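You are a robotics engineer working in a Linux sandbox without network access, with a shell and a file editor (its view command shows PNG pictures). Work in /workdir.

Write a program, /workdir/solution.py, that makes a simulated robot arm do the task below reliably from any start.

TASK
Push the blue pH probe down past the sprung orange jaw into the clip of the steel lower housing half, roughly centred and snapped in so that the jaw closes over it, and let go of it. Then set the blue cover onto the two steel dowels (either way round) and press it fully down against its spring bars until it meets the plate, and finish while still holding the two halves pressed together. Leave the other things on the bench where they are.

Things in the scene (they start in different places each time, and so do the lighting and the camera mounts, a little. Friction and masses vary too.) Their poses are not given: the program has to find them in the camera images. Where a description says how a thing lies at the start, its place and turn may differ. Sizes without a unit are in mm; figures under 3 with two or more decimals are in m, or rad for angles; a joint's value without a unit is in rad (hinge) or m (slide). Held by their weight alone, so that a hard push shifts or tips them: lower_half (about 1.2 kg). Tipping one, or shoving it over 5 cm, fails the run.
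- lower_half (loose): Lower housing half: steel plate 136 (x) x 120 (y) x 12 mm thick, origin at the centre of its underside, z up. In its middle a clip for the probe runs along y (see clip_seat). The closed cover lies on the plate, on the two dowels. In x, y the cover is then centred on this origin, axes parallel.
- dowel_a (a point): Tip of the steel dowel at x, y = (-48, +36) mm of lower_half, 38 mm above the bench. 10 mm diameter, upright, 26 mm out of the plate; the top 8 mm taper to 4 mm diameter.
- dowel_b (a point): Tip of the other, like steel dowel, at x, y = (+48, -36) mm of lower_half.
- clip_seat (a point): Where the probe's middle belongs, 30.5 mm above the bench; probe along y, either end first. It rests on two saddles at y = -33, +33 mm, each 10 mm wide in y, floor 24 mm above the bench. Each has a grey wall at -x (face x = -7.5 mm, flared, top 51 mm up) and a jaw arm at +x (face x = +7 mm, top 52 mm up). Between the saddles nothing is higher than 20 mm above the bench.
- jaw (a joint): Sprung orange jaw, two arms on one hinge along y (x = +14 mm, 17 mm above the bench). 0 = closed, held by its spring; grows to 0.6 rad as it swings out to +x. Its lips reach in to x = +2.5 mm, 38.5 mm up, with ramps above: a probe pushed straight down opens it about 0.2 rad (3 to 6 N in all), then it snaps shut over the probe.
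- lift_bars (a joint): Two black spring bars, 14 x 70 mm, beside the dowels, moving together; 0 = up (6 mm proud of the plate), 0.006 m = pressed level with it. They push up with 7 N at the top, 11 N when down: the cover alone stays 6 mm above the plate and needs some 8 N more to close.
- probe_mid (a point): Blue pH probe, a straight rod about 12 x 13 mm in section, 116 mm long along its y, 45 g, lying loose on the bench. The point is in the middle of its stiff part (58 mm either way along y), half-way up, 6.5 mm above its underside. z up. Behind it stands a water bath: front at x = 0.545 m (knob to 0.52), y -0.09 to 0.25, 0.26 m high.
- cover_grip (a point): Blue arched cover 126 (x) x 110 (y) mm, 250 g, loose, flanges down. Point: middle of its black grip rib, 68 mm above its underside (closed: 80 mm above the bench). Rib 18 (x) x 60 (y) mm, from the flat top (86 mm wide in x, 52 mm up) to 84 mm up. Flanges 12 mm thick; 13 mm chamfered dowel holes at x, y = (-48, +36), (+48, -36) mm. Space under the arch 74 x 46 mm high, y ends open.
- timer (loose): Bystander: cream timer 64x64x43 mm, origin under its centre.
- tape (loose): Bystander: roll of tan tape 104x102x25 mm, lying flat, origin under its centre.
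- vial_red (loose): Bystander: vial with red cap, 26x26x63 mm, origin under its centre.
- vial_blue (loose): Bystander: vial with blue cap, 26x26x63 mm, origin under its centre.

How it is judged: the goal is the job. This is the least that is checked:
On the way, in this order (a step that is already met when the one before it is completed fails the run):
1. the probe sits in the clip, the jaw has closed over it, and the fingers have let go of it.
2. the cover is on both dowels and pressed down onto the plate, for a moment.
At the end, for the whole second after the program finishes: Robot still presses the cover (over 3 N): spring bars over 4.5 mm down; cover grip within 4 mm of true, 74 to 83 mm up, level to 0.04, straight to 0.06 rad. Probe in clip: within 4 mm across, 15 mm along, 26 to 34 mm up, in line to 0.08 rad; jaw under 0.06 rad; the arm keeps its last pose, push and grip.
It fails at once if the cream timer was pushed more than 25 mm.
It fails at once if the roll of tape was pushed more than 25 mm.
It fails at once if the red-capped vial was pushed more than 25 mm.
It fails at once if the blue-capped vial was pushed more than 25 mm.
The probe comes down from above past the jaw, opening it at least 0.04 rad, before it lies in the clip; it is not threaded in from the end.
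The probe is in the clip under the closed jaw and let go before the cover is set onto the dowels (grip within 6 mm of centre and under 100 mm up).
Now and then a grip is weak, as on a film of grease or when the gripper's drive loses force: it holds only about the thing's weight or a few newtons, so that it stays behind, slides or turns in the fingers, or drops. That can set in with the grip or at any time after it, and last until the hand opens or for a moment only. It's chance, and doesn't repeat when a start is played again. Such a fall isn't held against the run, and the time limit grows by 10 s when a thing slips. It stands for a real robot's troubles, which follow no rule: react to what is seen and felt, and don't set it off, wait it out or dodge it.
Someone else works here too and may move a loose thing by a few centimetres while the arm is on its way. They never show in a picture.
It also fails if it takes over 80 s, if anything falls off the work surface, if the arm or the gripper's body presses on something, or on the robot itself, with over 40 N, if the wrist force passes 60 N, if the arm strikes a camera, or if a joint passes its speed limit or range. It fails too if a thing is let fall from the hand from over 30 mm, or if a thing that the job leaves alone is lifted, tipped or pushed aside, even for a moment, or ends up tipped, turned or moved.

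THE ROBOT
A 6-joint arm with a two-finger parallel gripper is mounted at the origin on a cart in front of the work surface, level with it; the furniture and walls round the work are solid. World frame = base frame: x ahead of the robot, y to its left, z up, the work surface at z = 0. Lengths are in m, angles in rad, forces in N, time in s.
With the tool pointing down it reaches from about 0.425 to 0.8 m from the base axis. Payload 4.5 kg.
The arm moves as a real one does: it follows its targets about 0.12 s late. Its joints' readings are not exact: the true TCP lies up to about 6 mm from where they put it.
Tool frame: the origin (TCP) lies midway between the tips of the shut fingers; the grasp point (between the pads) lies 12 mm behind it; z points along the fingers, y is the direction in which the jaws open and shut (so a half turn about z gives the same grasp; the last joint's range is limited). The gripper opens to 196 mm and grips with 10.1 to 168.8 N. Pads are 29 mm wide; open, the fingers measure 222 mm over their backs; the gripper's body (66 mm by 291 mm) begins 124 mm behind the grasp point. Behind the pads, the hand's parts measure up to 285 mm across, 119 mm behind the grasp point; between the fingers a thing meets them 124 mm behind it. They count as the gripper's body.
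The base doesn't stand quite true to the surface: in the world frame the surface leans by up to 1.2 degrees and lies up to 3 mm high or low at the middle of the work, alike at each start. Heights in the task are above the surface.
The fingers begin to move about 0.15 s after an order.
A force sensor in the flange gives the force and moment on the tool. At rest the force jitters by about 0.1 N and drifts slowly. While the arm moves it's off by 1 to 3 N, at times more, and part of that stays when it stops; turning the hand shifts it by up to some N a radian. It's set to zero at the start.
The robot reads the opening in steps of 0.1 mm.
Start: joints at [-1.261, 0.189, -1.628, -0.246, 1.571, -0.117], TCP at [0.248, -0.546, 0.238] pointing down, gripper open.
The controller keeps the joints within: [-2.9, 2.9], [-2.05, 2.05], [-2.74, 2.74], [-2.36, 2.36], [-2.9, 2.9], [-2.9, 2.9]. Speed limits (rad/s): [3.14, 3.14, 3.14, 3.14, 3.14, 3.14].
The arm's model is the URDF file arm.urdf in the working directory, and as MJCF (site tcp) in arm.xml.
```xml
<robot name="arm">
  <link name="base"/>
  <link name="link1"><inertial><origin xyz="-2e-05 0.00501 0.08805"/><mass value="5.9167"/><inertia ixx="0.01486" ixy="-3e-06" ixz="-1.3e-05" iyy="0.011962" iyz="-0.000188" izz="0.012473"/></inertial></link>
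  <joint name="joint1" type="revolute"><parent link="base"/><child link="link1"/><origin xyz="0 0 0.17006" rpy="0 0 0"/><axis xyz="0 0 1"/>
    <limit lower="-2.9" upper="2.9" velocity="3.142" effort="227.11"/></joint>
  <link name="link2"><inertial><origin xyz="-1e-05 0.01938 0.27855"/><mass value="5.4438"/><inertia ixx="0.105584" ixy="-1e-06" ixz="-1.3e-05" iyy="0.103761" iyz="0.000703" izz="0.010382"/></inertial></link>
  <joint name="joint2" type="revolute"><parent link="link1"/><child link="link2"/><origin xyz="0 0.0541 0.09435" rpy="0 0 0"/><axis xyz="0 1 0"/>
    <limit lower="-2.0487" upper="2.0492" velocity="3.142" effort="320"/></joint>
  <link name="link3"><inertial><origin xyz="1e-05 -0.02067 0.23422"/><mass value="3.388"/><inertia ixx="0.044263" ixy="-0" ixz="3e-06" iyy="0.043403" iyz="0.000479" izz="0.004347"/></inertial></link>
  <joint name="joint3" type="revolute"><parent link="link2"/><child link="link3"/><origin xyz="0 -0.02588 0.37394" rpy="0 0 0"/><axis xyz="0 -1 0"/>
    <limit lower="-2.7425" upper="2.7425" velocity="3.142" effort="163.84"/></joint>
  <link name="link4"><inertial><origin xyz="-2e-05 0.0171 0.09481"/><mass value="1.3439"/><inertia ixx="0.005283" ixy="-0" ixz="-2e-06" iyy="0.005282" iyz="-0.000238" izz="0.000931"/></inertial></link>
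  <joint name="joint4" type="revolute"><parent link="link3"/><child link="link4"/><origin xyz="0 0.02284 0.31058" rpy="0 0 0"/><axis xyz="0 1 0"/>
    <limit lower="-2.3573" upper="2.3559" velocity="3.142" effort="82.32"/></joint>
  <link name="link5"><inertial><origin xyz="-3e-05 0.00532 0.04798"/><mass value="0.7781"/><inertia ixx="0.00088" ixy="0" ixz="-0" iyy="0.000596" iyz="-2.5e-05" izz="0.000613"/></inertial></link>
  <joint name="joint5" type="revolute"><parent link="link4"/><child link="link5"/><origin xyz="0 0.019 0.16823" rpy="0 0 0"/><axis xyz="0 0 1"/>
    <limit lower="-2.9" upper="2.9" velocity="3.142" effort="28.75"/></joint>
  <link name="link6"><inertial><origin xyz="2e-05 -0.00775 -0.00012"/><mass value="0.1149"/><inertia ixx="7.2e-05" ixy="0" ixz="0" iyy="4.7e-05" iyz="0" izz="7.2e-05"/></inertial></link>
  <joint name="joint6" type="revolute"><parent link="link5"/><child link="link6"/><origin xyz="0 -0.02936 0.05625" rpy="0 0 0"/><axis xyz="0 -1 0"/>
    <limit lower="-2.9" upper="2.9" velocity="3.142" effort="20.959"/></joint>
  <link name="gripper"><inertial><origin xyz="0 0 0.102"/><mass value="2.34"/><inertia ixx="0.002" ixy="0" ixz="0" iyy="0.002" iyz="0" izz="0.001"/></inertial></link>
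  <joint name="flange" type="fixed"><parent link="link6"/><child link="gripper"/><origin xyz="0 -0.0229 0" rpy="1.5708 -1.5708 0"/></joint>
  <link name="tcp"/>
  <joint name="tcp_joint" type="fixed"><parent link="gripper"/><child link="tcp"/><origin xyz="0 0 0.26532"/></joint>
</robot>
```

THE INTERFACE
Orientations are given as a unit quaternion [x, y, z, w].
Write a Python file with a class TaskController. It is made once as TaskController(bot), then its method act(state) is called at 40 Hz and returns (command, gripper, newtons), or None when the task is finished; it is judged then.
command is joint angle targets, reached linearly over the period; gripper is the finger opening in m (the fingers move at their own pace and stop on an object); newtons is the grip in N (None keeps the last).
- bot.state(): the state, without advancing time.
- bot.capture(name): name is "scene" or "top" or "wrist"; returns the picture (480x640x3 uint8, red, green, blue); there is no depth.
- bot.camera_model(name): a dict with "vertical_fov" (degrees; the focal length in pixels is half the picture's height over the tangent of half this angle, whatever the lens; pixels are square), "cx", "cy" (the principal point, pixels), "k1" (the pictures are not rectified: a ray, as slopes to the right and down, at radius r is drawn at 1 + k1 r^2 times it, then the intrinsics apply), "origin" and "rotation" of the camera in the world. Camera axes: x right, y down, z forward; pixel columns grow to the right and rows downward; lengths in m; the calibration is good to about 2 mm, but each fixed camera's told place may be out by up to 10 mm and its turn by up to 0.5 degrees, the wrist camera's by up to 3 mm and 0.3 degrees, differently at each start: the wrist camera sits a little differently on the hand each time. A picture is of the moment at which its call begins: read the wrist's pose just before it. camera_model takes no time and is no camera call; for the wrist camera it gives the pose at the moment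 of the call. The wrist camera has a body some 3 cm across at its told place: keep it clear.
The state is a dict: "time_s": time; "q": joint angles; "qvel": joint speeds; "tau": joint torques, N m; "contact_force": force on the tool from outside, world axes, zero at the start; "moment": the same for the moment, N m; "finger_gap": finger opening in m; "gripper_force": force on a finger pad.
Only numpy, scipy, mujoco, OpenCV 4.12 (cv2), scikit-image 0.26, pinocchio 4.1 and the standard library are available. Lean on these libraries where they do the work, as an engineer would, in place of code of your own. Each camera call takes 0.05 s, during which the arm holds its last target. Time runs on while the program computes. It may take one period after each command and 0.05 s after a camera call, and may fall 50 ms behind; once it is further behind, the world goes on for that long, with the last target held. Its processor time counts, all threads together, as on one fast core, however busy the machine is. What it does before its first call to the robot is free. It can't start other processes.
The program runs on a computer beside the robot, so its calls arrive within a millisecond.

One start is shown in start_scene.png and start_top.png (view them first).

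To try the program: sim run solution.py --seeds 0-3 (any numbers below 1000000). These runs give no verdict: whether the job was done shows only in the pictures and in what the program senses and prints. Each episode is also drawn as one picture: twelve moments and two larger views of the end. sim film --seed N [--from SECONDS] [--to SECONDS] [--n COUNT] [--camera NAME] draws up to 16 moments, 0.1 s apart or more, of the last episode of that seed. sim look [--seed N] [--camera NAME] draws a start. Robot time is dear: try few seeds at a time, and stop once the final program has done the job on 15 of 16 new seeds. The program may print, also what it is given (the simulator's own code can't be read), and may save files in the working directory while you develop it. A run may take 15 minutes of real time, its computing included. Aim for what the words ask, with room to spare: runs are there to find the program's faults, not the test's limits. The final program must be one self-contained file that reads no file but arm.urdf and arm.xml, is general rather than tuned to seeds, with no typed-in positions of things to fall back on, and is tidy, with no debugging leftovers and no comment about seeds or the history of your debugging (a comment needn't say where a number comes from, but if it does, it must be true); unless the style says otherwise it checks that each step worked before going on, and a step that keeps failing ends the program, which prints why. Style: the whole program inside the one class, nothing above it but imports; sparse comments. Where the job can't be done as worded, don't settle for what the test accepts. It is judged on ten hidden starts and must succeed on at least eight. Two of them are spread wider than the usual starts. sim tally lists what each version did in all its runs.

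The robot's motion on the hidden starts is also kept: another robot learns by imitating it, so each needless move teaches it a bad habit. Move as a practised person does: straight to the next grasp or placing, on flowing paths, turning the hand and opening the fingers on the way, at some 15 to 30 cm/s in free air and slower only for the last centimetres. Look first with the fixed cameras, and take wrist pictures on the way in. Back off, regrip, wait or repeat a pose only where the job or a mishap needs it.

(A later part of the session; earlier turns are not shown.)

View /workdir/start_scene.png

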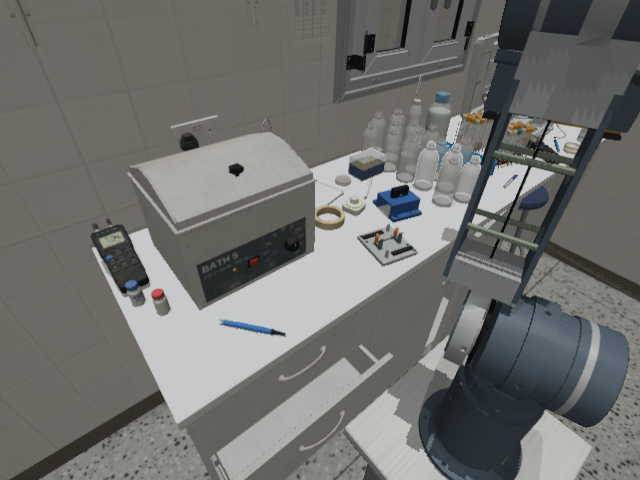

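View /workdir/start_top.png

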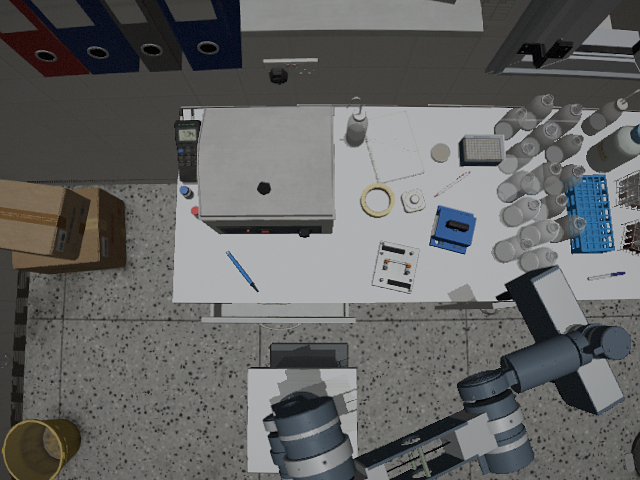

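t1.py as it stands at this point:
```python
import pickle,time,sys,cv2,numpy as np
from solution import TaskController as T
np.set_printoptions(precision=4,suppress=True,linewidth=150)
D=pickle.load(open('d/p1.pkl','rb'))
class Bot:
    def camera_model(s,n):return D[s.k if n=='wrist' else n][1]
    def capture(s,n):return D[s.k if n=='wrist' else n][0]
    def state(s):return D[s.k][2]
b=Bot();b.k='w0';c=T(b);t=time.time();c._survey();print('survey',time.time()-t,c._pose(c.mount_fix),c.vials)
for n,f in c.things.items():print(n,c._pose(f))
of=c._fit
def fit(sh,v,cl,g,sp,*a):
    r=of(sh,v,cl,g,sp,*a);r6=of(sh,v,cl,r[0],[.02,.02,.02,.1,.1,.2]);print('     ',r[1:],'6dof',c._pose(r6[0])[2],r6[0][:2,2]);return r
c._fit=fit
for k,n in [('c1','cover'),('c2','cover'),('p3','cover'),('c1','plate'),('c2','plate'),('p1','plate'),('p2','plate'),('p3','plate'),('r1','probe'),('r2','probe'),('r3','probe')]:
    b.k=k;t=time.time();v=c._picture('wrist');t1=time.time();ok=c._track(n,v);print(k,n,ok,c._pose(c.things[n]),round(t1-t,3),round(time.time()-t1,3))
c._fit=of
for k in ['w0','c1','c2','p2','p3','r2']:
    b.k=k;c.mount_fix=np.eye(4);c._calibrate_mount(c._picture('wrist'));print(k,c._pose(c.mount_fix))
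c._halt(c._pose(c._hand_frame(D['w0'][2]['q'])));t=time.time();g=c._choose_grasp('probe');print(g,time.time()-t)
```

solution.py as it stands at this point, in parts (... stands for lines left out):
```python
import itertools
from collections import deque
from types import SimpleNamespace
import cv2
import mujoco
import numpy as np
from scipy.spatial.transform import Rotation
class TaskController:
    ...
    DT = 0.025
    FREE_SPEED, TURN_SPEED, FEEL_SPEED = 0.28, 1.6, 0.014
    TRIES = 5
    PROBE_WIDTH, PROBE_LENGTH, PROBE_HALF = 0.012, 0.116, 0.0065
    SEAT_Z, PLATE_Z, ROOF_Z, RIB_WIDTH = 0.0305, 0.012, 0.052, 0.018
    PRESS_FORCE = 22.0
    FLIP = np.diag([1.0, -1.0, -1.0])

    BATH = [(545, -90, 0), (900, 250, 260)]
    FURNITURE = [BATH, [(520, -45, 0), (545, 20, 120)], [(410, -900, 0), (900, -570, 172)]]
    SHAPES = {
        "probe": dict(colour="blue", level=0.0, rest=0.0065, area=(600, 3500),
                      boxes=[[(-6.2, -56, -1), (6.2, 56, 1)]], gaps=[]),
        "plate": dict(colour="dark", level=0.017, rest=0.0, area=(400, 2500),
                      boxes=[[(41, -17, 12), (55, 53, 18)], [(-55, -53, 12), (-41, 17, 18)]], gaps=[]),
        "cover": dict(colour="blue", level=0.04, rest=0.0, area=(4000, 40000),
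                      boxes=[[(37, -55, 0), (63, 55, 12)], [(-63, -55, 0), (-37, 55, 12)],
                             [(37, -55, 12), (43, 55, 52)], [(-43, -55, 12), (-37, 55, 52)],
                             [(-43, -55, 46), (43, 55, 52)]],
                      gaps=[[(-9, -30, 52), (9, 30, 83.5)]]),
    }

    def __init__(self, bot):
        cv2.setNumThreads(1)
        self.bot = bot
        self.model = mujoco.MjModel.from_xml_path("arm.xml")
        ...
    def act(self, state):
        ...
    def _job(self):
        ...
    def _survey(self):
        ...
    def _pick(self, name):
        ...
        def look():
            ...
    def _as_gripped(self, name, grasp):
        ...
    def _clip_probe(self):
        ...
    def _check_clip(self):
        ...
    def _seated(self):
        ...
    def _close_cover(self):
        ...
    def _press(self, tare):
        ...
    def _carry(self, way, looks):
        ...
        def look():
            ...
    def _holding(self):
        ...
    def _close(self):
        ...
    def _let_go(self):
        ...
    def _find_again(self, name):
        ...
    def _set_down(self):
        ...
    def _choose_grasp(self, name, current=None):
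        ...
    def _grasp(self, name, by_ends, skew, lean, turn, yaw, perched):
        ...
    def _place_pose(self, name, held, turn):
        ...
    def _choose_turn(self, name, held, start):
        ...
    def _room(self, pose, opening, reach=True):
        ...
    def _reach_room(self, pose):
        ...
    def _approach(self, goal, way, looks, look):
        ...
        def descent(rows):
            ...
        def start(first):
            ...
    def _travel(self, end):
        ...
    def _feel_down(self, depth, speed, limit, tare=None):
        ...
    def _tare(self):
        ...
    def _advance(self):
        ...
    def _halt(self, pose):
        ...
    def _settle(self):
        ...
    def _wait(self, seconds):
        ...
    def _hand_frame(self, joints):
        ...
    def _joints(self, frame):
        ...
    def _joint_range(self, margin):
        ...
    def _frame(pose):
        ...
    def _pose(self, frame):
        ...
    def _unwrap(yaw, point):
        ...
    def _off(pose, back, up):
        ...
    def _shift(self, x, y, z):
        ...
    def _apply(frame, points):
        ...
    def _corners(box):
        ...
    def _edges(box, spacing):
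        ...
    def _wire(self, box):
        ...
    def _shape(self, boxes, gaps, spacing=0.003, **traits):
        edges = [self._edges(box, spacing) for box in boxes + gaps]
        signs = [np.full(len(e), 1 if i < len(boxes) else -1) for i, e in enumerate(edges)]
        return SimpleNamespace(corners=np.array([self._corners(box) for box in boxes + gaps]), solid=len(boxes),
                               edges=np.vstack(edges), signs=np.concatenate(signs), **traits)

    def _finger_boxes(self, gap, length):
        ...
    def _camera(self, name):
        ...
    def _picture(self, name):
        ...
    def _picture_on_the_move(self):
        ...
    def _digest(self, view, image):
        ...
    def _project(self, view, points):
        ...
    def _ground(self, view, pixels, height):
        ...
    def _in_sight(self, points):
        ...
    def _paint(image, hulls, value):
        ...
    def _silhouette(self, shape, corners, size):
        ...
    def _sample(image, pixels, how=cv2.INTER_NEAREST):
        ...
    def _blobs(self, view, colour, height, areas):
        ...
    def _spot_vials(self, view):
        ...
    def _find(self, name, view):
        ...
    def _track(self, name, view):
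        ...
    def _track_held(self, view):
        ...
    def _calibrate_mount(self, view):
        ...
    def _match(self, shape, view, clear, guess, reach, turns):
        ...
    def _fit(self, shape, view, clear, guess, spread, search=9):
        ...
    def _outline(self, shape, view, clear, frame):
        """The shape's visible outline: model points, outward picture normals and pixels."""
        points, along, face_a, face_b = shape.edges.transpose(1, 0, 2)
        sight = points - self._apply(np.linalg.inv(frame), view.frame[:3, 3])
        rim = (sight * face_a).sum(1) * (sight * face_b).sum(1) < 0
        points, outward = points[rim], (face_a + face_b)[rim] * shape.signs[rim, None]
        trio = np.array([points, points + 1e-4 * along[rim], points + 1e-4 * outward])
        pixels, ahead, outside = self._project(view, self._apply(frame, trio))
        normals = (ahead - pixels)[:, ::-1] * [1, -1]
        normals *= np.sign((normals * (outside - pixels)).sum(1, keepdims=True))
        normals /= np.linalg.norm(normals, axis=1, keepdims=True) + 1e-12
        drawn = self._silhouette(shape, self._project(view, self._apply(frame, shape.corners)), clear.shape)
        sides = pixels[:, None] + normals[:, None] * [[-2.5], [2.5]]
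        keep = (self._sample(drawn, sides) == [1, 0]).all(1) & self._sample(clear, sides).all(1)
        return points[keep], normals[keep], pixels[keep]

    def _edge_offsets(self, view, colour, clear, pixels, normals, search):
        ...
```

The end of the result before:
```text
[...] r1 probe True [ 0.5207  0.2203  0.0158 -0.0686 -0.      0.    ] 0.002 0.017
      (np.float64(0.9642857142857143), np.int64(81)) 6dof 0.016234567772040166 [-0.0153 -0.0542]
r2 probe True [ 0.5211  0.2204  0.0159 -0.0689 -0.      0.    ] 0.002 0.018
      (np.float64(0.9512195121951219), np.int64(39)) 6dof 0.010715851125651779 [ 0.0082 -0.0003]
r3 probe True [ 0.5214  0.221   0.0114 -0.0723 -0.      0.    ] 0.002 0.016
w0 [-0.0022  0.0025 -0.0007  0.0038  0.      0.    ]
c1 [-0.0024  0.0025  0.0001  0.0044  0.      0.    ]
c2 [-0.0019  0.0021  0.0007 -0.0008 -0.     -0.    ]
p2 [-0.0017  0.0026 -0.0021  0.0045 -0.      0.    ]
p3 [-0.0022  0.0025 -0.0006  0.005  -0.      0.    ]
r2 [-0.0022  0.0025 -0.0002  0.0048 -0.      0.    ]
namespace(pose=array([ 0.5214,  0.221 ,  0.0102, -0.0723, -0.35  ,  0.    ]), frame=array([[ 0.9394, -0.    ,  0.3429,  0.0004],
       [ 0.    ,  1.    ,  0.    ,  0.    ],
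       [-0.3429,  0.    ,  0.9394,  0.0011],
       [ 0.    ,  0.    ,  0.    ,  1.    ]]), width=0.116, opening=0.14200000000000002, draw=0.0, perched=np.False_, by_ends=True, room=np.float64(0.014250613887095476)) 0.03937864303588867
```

```bash
cd /workdir; cat >> t1.py <<'E'
b.k='w0';c.mount_fix=np.eye(4);c._calibrate_mount(c._picture('wrist'))
out=[]
for k,n,z in [('c1','cover',-.003),('c2','cover',-.003),('r2','probe',.0093),('r3','probe',.0093)]:
    b.k=k;v=c._picture('wrist');sh=c.shapes[n];c._track(n,v);g=c.things[n].copy();g[2,3]=z
    f,_,_=c._fit(sh,v,v.open,g,[.02,.02,1e-5,1e-4,1e-4,.1])
    P,N,px=c._outline(sh,v,v.open,f);e,ok=c._edge_offsets(v,sh.colour,v.open,px,N,6)
    im=cv2.resize(D[k][0],None,fx=4,fy=4,interpolation=cv2.INTER_CUBIC)
    for p,nn,ee,o in zip(px,N,e,ok):
        cv2.circle(im,tuple(((p+.5)*4).astype(int)),2,(255,0,0),-1)
        if o:cv2.circle(im,tuple(((p+nn*ee+.5)*4).astype(int)),2,(0,255,0),-1)
    m=(px.mean(0)*4).astype(int);y=max(0,m[1]-420);out.append(im[y:y+840,m[0]-480:m[0]+480])
cv2.imwrite('m.png',np.vstack([np.hstack(out[:2]),np.hstack(out[2:])])[...,::-1])
E
python t1.py >/dev/null
```

View /workdir/m.png

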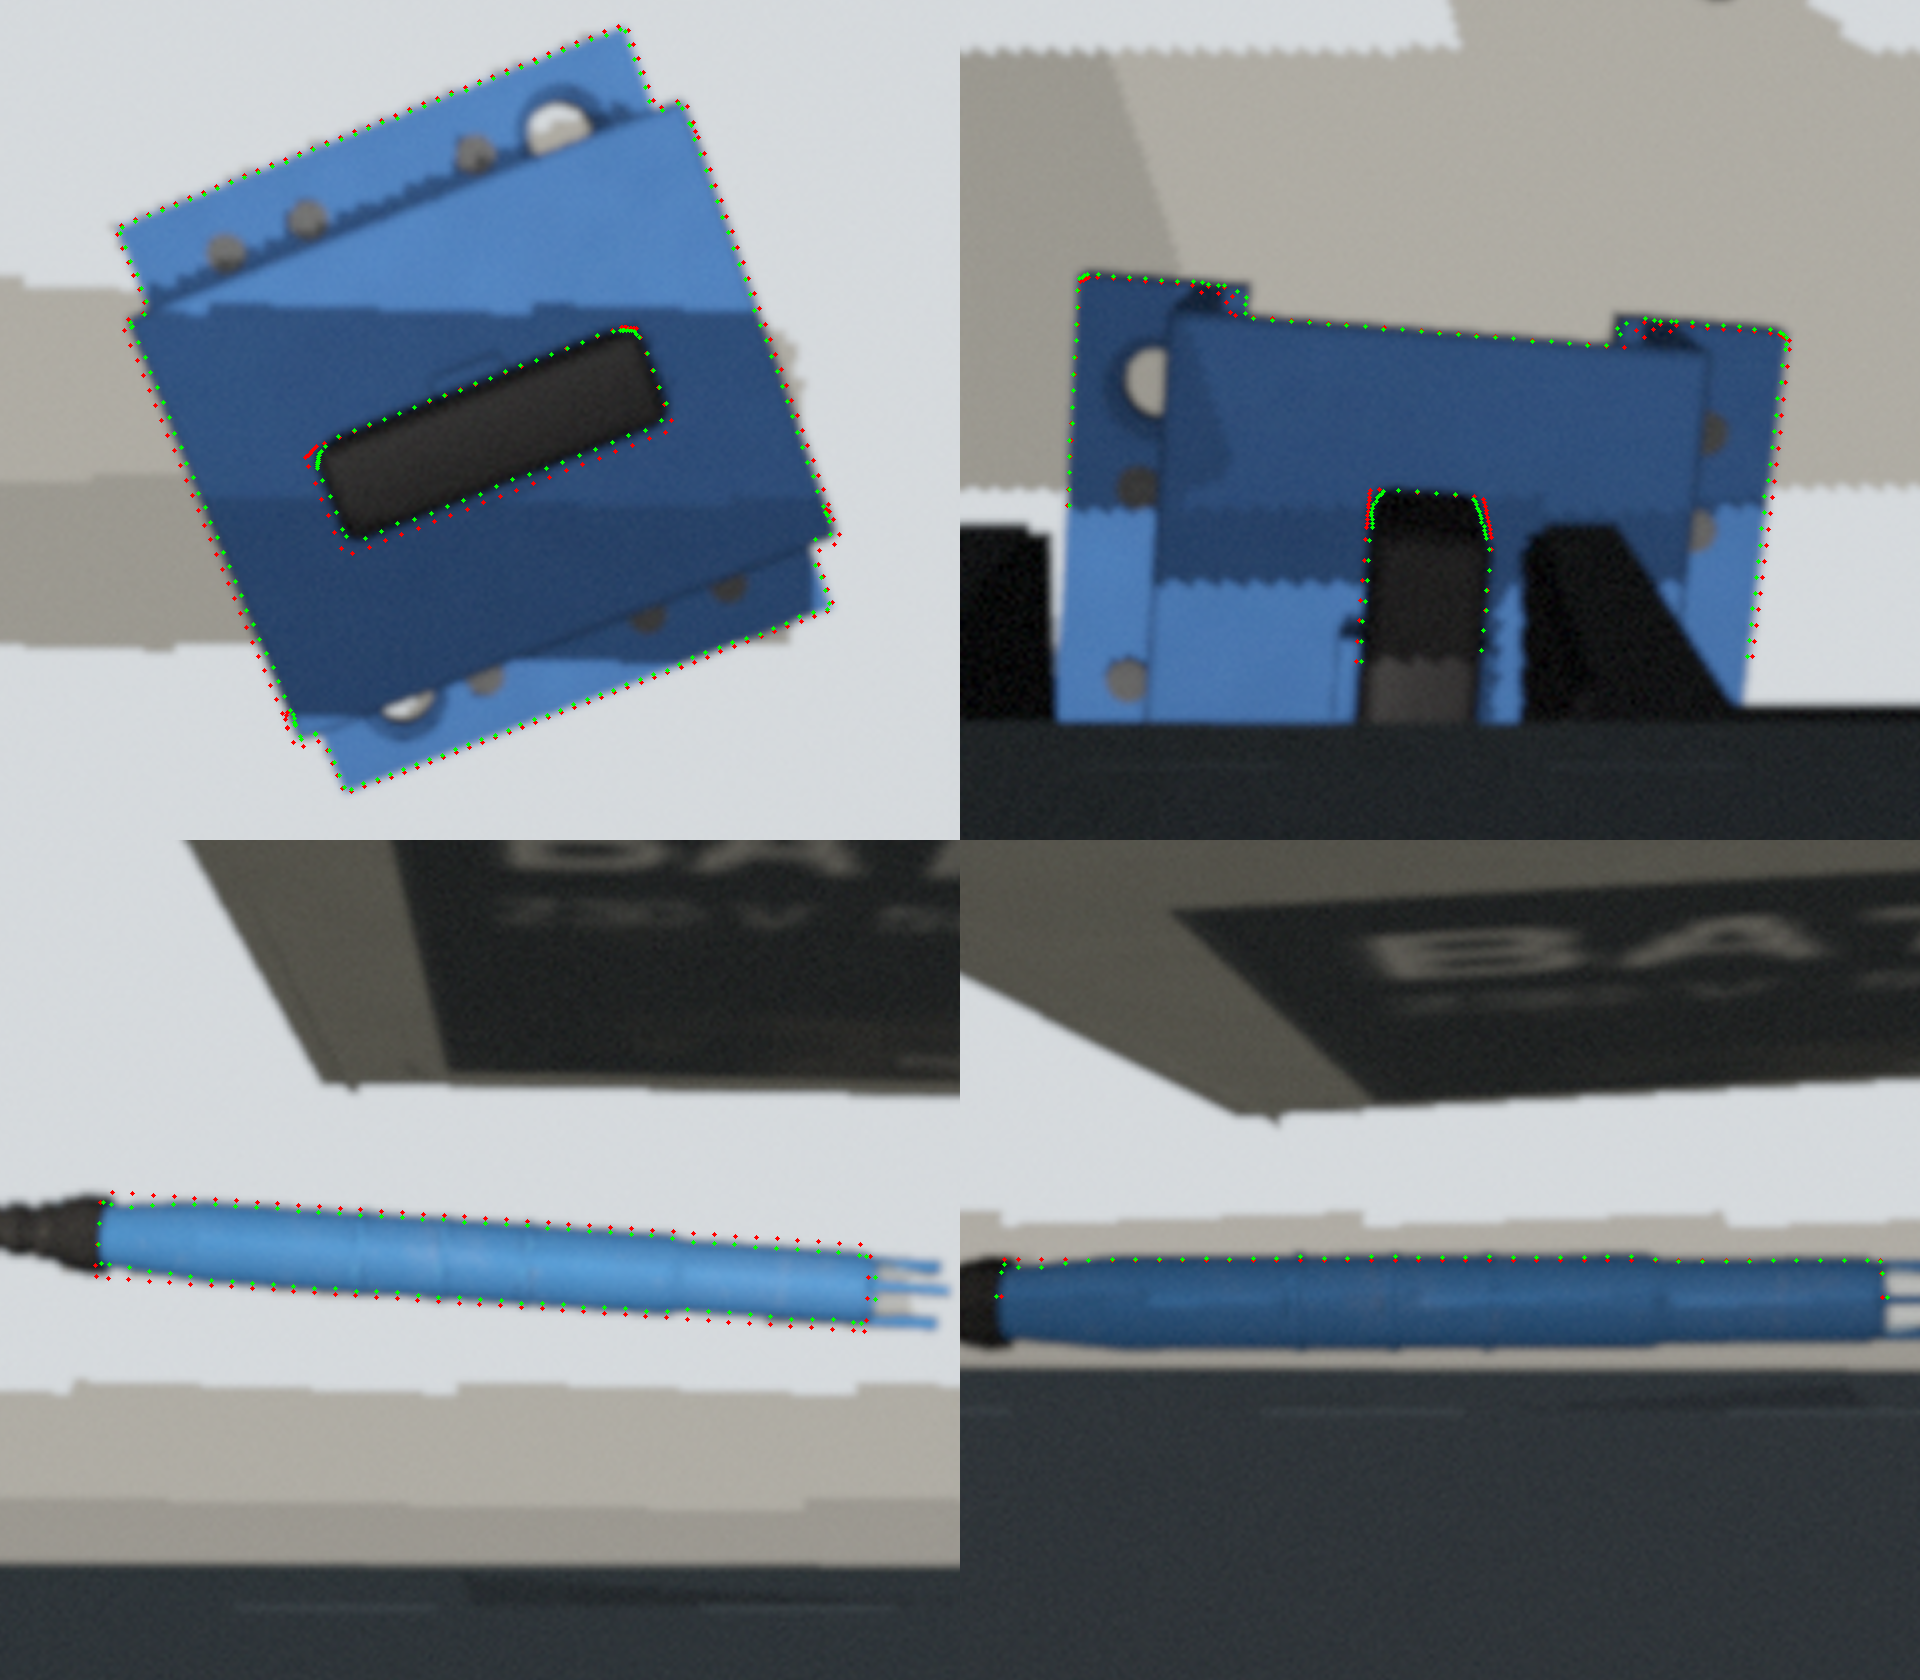

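```bash
cd /workdir; python - <<'E'
s=open('solution.py').read()
def R(a,b):
    global s
    assert s.count(a)==1,a
    s=s.replace(a,b)
R("[[(-6.2, -56, -1), (6.2, 56, 1)]]","[[(-5.5, -56.3, -1), (5.5, 56.3, 1)]]")
R("[[(37, -55, 0), (63, 55, 12)], [(-63, -55, 0), (-37, 55, 12)],","[[(33, -55, 0), (63, 55, 12)], [(-63, -55, 0), (-33, 55, 12)],")
R("[(-43, -55, 46), (43, 55, 52)]]","[(-43, -54.7, 46), (43, 54.7, 51.5)]]")
R("(9, 30, 83.5)","(9, 30, 82)")
R("""        edges = [self._edges(box, spacing) for box in boxes + gaps]
        signs = [np.full(len(e), 1 if i < len(boxes) else -1) for i, e in enumerate(edges)]
""","")
R("edges=np.vstack(edges), signs=np.concatenate(signs), **traits","edges=np.vstack([self._edges(box, spacing) for box in boxes]), **traits")
R("""        points, outward = points[rim], (face_a + face_b)[rim] * shape.signs[rim, None]
""","""        rim &= np.abs((sight * along).sum(1)) < 0.9 * np.linalg.norm(sight, axis=1)
        points, outward = points[rim], (face_a + face_b)[rim]
""")
open('solution.py','w').write(s)
E
python t1.py
cat > wrap.py <<'E'

import pickle as _pk, time as _tm, os as _os
_Base=TaskController
class _Bot:
    def __init__(s,b,c): s.b=b;s.c=c;s.pics=[]
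    def state(s): return s.b.state()
    def camera_model(s,n): return s.b.camera_model(n)
    def capture(s,n):
        st=s.b.state();m=s.b.camera_model(n);im=s.b.capture(n);s.pics.append((im,m,st,n,dict((k,v.copy()) for k,v in s.c.things.items()),s.c.held and (s.c.held.name,s.c.held.frame.copy())));return im
class TaskController(_Base):
    def __init__(s,bot):
        np.set_printoptions(precision=1,suppress=True,linewidth=160);s.log=[];s.ev=[]
        super().__init__(_Bot(bot,s))
    def P(s,*a): s.ev.append(f"{s.state['time_s']:.2f} "+' '.join(str(x) for x in a))
    def F(s,f):
        p=s._pose(f) if f.ndim==2 else f;return np.r_[p[:3]*1e3,np.degrees(p[3:])]
    def act(s,st):
        try: r=super().act(st)
        except Exception:
            import traceback;print(traceback.format_exc());r=None
        s.log.append((st,s.target.copy(),s.hand.copy(),s.opening))
        if r is None and HOLD and not hasattr(s,'tend'): s.tend=st['time_s'];s.P('END')
        if r is None and HOLD and st['time_s']<s.tend+HOLD: return s.command,s.opening,s.grip
        if r is None or st['time_s']>78:
            i=0
            while _os.path.exists(f'd/r{i}.pkl'):i+=1
            _pk.dump(dict(log=s.log,pics=s.bot.pics,ev=s.ev),open(f'd/r{i}.pkl','wb'));print(f'saved r{i}');
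            if VERB:print('\n'.join(s.ev))
            return None
        return r
    def _fit(s,*a,**k):
        r=super()._fit(*a,**k);s.lf=(round(float(r[1]),2),int(r[2]));return r
    def _match(s,*a):
        r=super()._match(*a);s.lm=round(r[0],2);s.lf=None;return r
    def _track(s,n,v):
        ok=super()._track(n,v);s.P('track',n,ok,s.lm,s.lf,s.F(s.things[n]),'hand',s.F(v.hand)[:4]);return ok
    def _find(s,n,v,*a):
        ok=super()._find(n,v,*a);s.P('find',n,ok,ok and s.F(s.things[n]));return ok
    def _track_held(s,v):
        r=super()._track_held(v);s.P('held',s.lf,s.F(s.held.frame));return r
    def _calibrate_mount(s,v):
        super()._calibrate_mount(v);s.P('mount',s.lf,s.F(s.mount_fix),s.vials)
    def _choose_grasp(s,n,*a):
        t=_tm.process_time();g=super()._choose_grasp(n,*a);s.P('grasp',n,'ends' if g.by_ends else 'side',s.F(g.pose),f'room {g.room*1e3:.0f} open {g.opening*1e3:.0f} draw {g.draw*1e3:.0f} cpu {_tm.process_time()-t:.3f}');return g
    def _feel_down(s,*a,**k):
        r=yield from super()._feel_down(*a,**k);s.P('feel',r,f'dz {(s.hand[2,3]-s.goal[2])*1e3:.1f} z {s.hand[2,3]*1e3:.1f}',s.forces[-1]);return r
    def _close(s):
        r=yield from super()._close();s.P('closed',r,s.state['gripper_force']);return r
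    def _press(s,t):
        r=yield from super()._press(t);s.P('press',r,f'dz {(s.hand[2,3]-s.goal[2])*1e3:.1f}',s.forces[-1]-t,s.state['moment'].round(2).tolist());return r
E
cat > go.sh <<'E'
(cat solution.py; echo "HOLD=${HOLD:-0};VERB=${VERB:-1}"; cat wrap.py) > dev.py; sim run dev.py --seeds $1
E
cat > plot.py <<'E'
import sys,pickle,cv2,numpy as np
D=pickle.load(open(f'd/r{sys.argv[1]}.pkl','rb'));L=D['log']
t=np.array([l[0]['time_s'] for l in L]);H=np.array([l[2][:3,3] for l in L]);F=np.array([l[0]['contact_force'] for l in L])
t0,t1=(map(float,sys.argv[2:4]) if len(sys.argv)>2 else (0,t[-1]))
v=np.linalg.norm(np.gradient(H,t,axis=0),axis=1)
rows=[('pos',H*1e3*[1,1,1]),('z',np.c_[H[:,2]*1e3]),('speed',np.c_[v*1e3]),('qvel',np.array([l[0]['qvel'] for l in L])),('F',F),('M',np.array([l[0]['moment'] for l in L])),('gap/gf',np.array([[l[0]['finger_gap']*1e3,l[0]['gripper_force']] for l in L]))]
W=1600;h=190;im=np.full((h*len(rows),W,3),255,np.uint8);k=(t>=t0)&(t<=t1)
for i,(n,Y) in enumerate(rows):
    Y=Y[k];lo,hi=Y.min(),Y.max()+1e-9
    for s in range(int(t0),int(t1)+1):
        x=int((s-t0)/(t1-t0)*W);cv2.line(im,(x,i*h),(x,i*h+h),(220,220,220));cv2.putText(im,str(s),(x,i*h+h-2),0,.4,(99,99,99))
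    y=int(i*h+h-10-(0-lo)/(hi-lo)*(h-20))
    if lo<0<hi:cv2.line(im,(0,y),(W,y),(200,200,200))
    for j in range(Y.shape[1]):cv2.polylines(im,[np.c_[(t[k]-t0)/(t1-t0)*W,i*h+h-10-(Y[:,j]-lo)/(hi-lo)*(h-20)].astype(np.int32)],False,[(0,0,220),(0,160,0),(220,0,0),(0,160,200),(200,0,200),(0,0,0)][j],1,cv2.LINE_AA)
    cv2.putText(im,f'{n} {lo:.2f}..{hi:.2f}',(5,i*h+15),0,.55,(0,0,0))
cv2.imwrite('p.png',im)
P=[p for p in D['pics'] if p[3]=='wrist' and t0<=p[2]['time_s']<=t1]
ims=[cv2.putText(cv2.resize(p[0][:320],(480,240)),f"{p[2]['time_s']:.2f}",(5,235),0,.6,(255,255,0),2) for p in P]
while len(ims)%4:ims.append(ims[0]*0)
if ims:cv2.imwrite('m.png',np.vstack([np.hstack(ims[i:i+4]) for i in range(0,len(ims),4)])[...,::-1])
E
HOLD=1.5 sh go.sh 5; python plot.py 0
```

```text
survey 0.20432400703430176 [-0.0022  0.0025 -0.0009  0.0027  0.      0.    ] {'blue': array([0.6648, 0.345 ])}
probe [0.5218 0.227  0.0065 3.0369 0.     0.    ]
plate [ 0.4793 -0.2594  0.     -3.2463  0.      0.    ]
cover [ 0.5361 -0.449   0.      0.4189  0.      0.    ]
      (np.float64(0.9827586206896551), np.int64(171)) 6dof -0.007610370026266227 [ 0.0152 -0.0084]
c1 cover True [ 0.5347 -0.4532 -0.0071  0.3706  0.      0.    ] 0.002 0.022
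      (np.float64(0.9512195121951219), np.int64(78)) 6dof -0.002338694311250602 [ 0.0097 -0.006 ]
c2 cover True [ 0.5333 -0.4524 -0.0028  0.3711  0.      0.    ] 0.002 0.022
      (np.float64(0.9743589743589743), np.int64(76)) 6dof -0.003626669266460929 [ 0.0347 -0.0143]
p3 cover True [ 0.5333 -0.4539 -0.0014  0.375   0.      0.    ] 0.002 0.021
      (np.float64(1.0), np.int64(58)) 6dof -0.0055952781527787735 [ 0.0024 -0.011 ]
c1 plate True [ 0.4814 -0.263  -0.0027 -3.3076 -0.      0.    ] 0.002 0.018
      (np.float64(1.0), np.int64(38)) 6dof -0.0017399772747895195 [-0.0012  0.0127]
c2 plate True [ 0.4798 -0.2618 -0.0015 -3.3106 -0.      0.    ] 0.002 0.018
      (np.float64(0.9821428571428571), np.int64(110)) 6dof -0.0020793427340051224 [ 0.005  -0.0046]
p1 plate True [ 0.4789 -0.2623 -0.0021 -3.3088 -0.      0.    ] 0.002 0.019
      (np.float64(0.9821428571428571), np.int64(110)) 6dof -0.001814576893194488 [0.0181 0.001 ]
p2 plate True [ 0.4786 -0.2623 -0.0018 -3.3075 -0.      0.    ] 0.002 0.019
      (np.float64(0.9821428571428571), np.int64(110)) 6dof -0.002145407290674323 [ 0.0219 -0.0024]
p3 plate True [ 0.4794 -0.2636 -0.0019 -3.3088 -0.      0.    ] 0.003 0.022
      (np.float64(1.0), np.int64(84)) 6dof 0.010452495436816409 [-0.0088 -0.0441]
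r1 probe True [ 0.5214  0.2204  0.0108  3.0722  0.     -0.    ] 0.002 0.018
      (np.float64(0.9761904761904762), np.int64(82)) 6dof 0.01031472383854102 [-0.0055 -0.0598]
r2 probe True [ 0.5216  0.2206  0.0105  3.0722  0.     -0.    ] 0.002 0.021
      (np.float64(0.9545454545454546), np.int64(42)) 6dof 0.009357102497792438 [ 0.009  -0.0003]
r3 probe True [ 0.5221  0.2211  0.0097  3.0678  0.     -0.    ] 0.002 0.018
w0 [-0.0022  0.0025 -0.0009  0.0027  0.      0.    ]
c1 [-0.0023  0.0026 -0.0005  0.0031  0.      0.    ]
c2 [-0.0026  0.0025 -0.0051 -0.0004  0.      0.    ]
p2 [-0.0022  0.0026 -0.0011  0.0038  0.      0.    ]
p3 [-0.0021  0.0026 -0.0013  0.0035  0.      0.    ]
r2 [-0.0022  0.0025 -0.0008  0.0035  0.      0.    ]
namespace(pose=array([ 0.5221,  0.2211,  0.0085, -0.1537, -0.35  ,  0.    ]), frame=array([[-0.9394,  0.    ,  0.3429,  0.0004],
       [-0.    , -1.    , -0.    , -0.    ],
       [ 0.3429, -0.    ,  0.9394,  0.0011],
       [ 0.    ,  0.    ,  0.    ,  1.    ]]), width=0.116, opening=0.14200000000000002, draw=0.0, perched=np.False_, by_ends=True, room=np.float64(0.01926993865610893)) 0.0492558479309082
seed 5: ran (22.04 s, 0.19 s of it while the program computed)
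  peaks (forces smoothed over 0.04 s; joint_speed as a share of its limit): {'wrist_N': 19.98, 'joint_speed': 0.56}
  printed:
    Probe clipped in, cover pressed down.
    saved r0
    0.00 mount (0.8, 75) [-2.4  2.5 -0.4  0.2  0.   0. ] {}
    0.00 find probe True [521.8 227.    6.5 174.    0.    0. ]
    0.00 find plate True [ 479.3 -259.4    0.  -186.     0.     0. ]
    0.00 find cover True [ 536.1 -449.     0.    24.     0.     0. ]
    0.00 grasp probe ends [521.8 227.    5.3  -6.  -20.1   0. ] room 16 open 142 draw 0 cpu 0.043
    3.12 track probe True 0.65 (1.0, 72) [522.1 220.3  10.7 175.9  -0.   -0. ] hand [455.9 114.6 143.  -14.8]
    3.12 grasp probe ends [522.1 220.3   9.5  -4.1 -20.1   0. ] room 13 open 142 draw 0 cpu 0.008
    3.59 track probe True 0.75 (0.99, 83) [521.1 220.6  12.  176.    0.   -0. ] hand [492.6 218.5 122.7  -5.5]
    3.59 grasp probe ends [521.1 220.6  10.8  -4.  -20.1   0. ] room 14 open 142 draw 0 cpu 0.008
    4.04 track probe True 0.59 (1.0, 84) [521.3 220.8  11.8 176.    0.   -0. ] hand [513.  221.7  65.6  -4. ]
    4.04 grasp probe ends [521.3 220.8  10.6  -4.  -20.1   0. ] room 14 open 142 draw 0 cpu 0.008
    5.57 feel True dz -2.8 z 7.8 [-5.  -4.2  3.2]
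    5.94 closed 0.115508 25.019565960683394
    8.04 held (0.92, 35) [   0.8   -0.     0.8 -180.4  -20.1    0.1]
    8.04 track plate True 0.36 (1.0, 56) [ 477.8 -262.5   -0.3 -189.7    0.    -0. ] hand [ 443.6 -155.   136.3   -4.9]
    8.39 held (0.95, 36) [   0.8   -0.     0.8 -180.1  -20.1    0. ]
    8.39 track plate True 0.37 (1.0, 56) [ 478.6 -262.9   -0.  -189.8    0.    -0. ] hand [ 447.5 -227.8  114.3   -6.4]
    8.79 held (0.87, 33) [   0.9   -0.     0.8 -180.3  -20.1    0.1]
    8.79 track plate True 0.37 (1.0, 56) [ 479.8 -263.    -2.1 -189.6    0.     0. ] hand [ 472.3 -262.4   86.8   -9.6]
    10.34 feel True dz 2.3 z 29.7 [-6.8 -0.6 10.9]
    10.57 grasp cover side [ 536.1 -449.    52.   114.     0.     0. ] room 25 open 44 draw 0 cpu 0.000
    12.02 track plate True 0.72 (0.99, 111) [ 480.7 -262.1   -0.1 -189.5   -0.     0. ] hand [ 518.2 -383.   125.2   60. ]
    12.02 track probe True 0.71 (0.87, 73) [ 481.  -262.    31.3 -189.2    0.    -0. ] hand [ 518.2 -383.   125.2   60. ]
    12.02 grasp cover side [ 536.1 -449.    52.   114.     0.     0. ] room 25 open 44 draw 0 cpu 0.000
    12.09 track cover True 0.2 (1.0, 51) [ 533.7 -452.4   -1.1   21.5    0.     0. ] hand [ 522.  -395.1  126.8   67. ]
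    12.09 grasp cover side [ 533.7 -452.4   50.9  111.5   -0.     0. ] room 33 open 44 draw 0 cpu 0.000
    12.19 track cover True 0.27 (0.98, 60) [ 533.4 -452.9   -2.6   21.4    0.     0. ] hand [ 525.8 -406.8  128.5   73.8]
    12.19 grasp cover side [ 533.4 -452.9   49.4  111.4   -0.     0. ] room 33 open 44 draw 0 cpu 0.000
    12.92 track cover True 0.56 (0.98, 107) [ 533.7 -452.7   -5.1   21.2    0.     0. ] hand [ 536.7 -460.1  110.9  111.3]
    12.92 grasp cover side [ 533.7 -452.7   46.9  111.2   -0.     0. ] room 34 open 44 draw 0 cpu 0.000
    13.82 feel True dz 3.8 z 50.7 [ 1.4 -4.8  3.7]
    14.19 closed 0.017822 59.90967929537874
    15.22 held (0.96, 89) [  0.2   0.8 -53.8 -90.   -0.    0. ]
    15.22 track plate True 0.63 (1.0, 94) [ 479.7 -262.4   -1.4 -189.5   -0.     0. ] hand [ 477.7 -348.2  118.4   84.7]
    15.42 held (0.91, 85) [  0.1   0.8 -54.3 -90.   -0.    0. ]
    15.42 track plate True 0.32 (0.98, 47) [ 479.3 -262.5   -1.2 -189.4   -0.     0. ] hand [ 473.1 -311.8  119.    80.8]
    17.57 feel False dz 1.8 z 66.9 [-3.5 -1.9  6.9]
    19.24 press True dz -0.5 [-5.  6. 21.] [0.96, 2.77, 0.13]
    19.24 END
seed 5 drawn, picture: /workdir/pics/film_3_5.png
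1 run
```

View /workdir/pics/film_3_5.png

View /workdir/p.png

View /workdir/m.png

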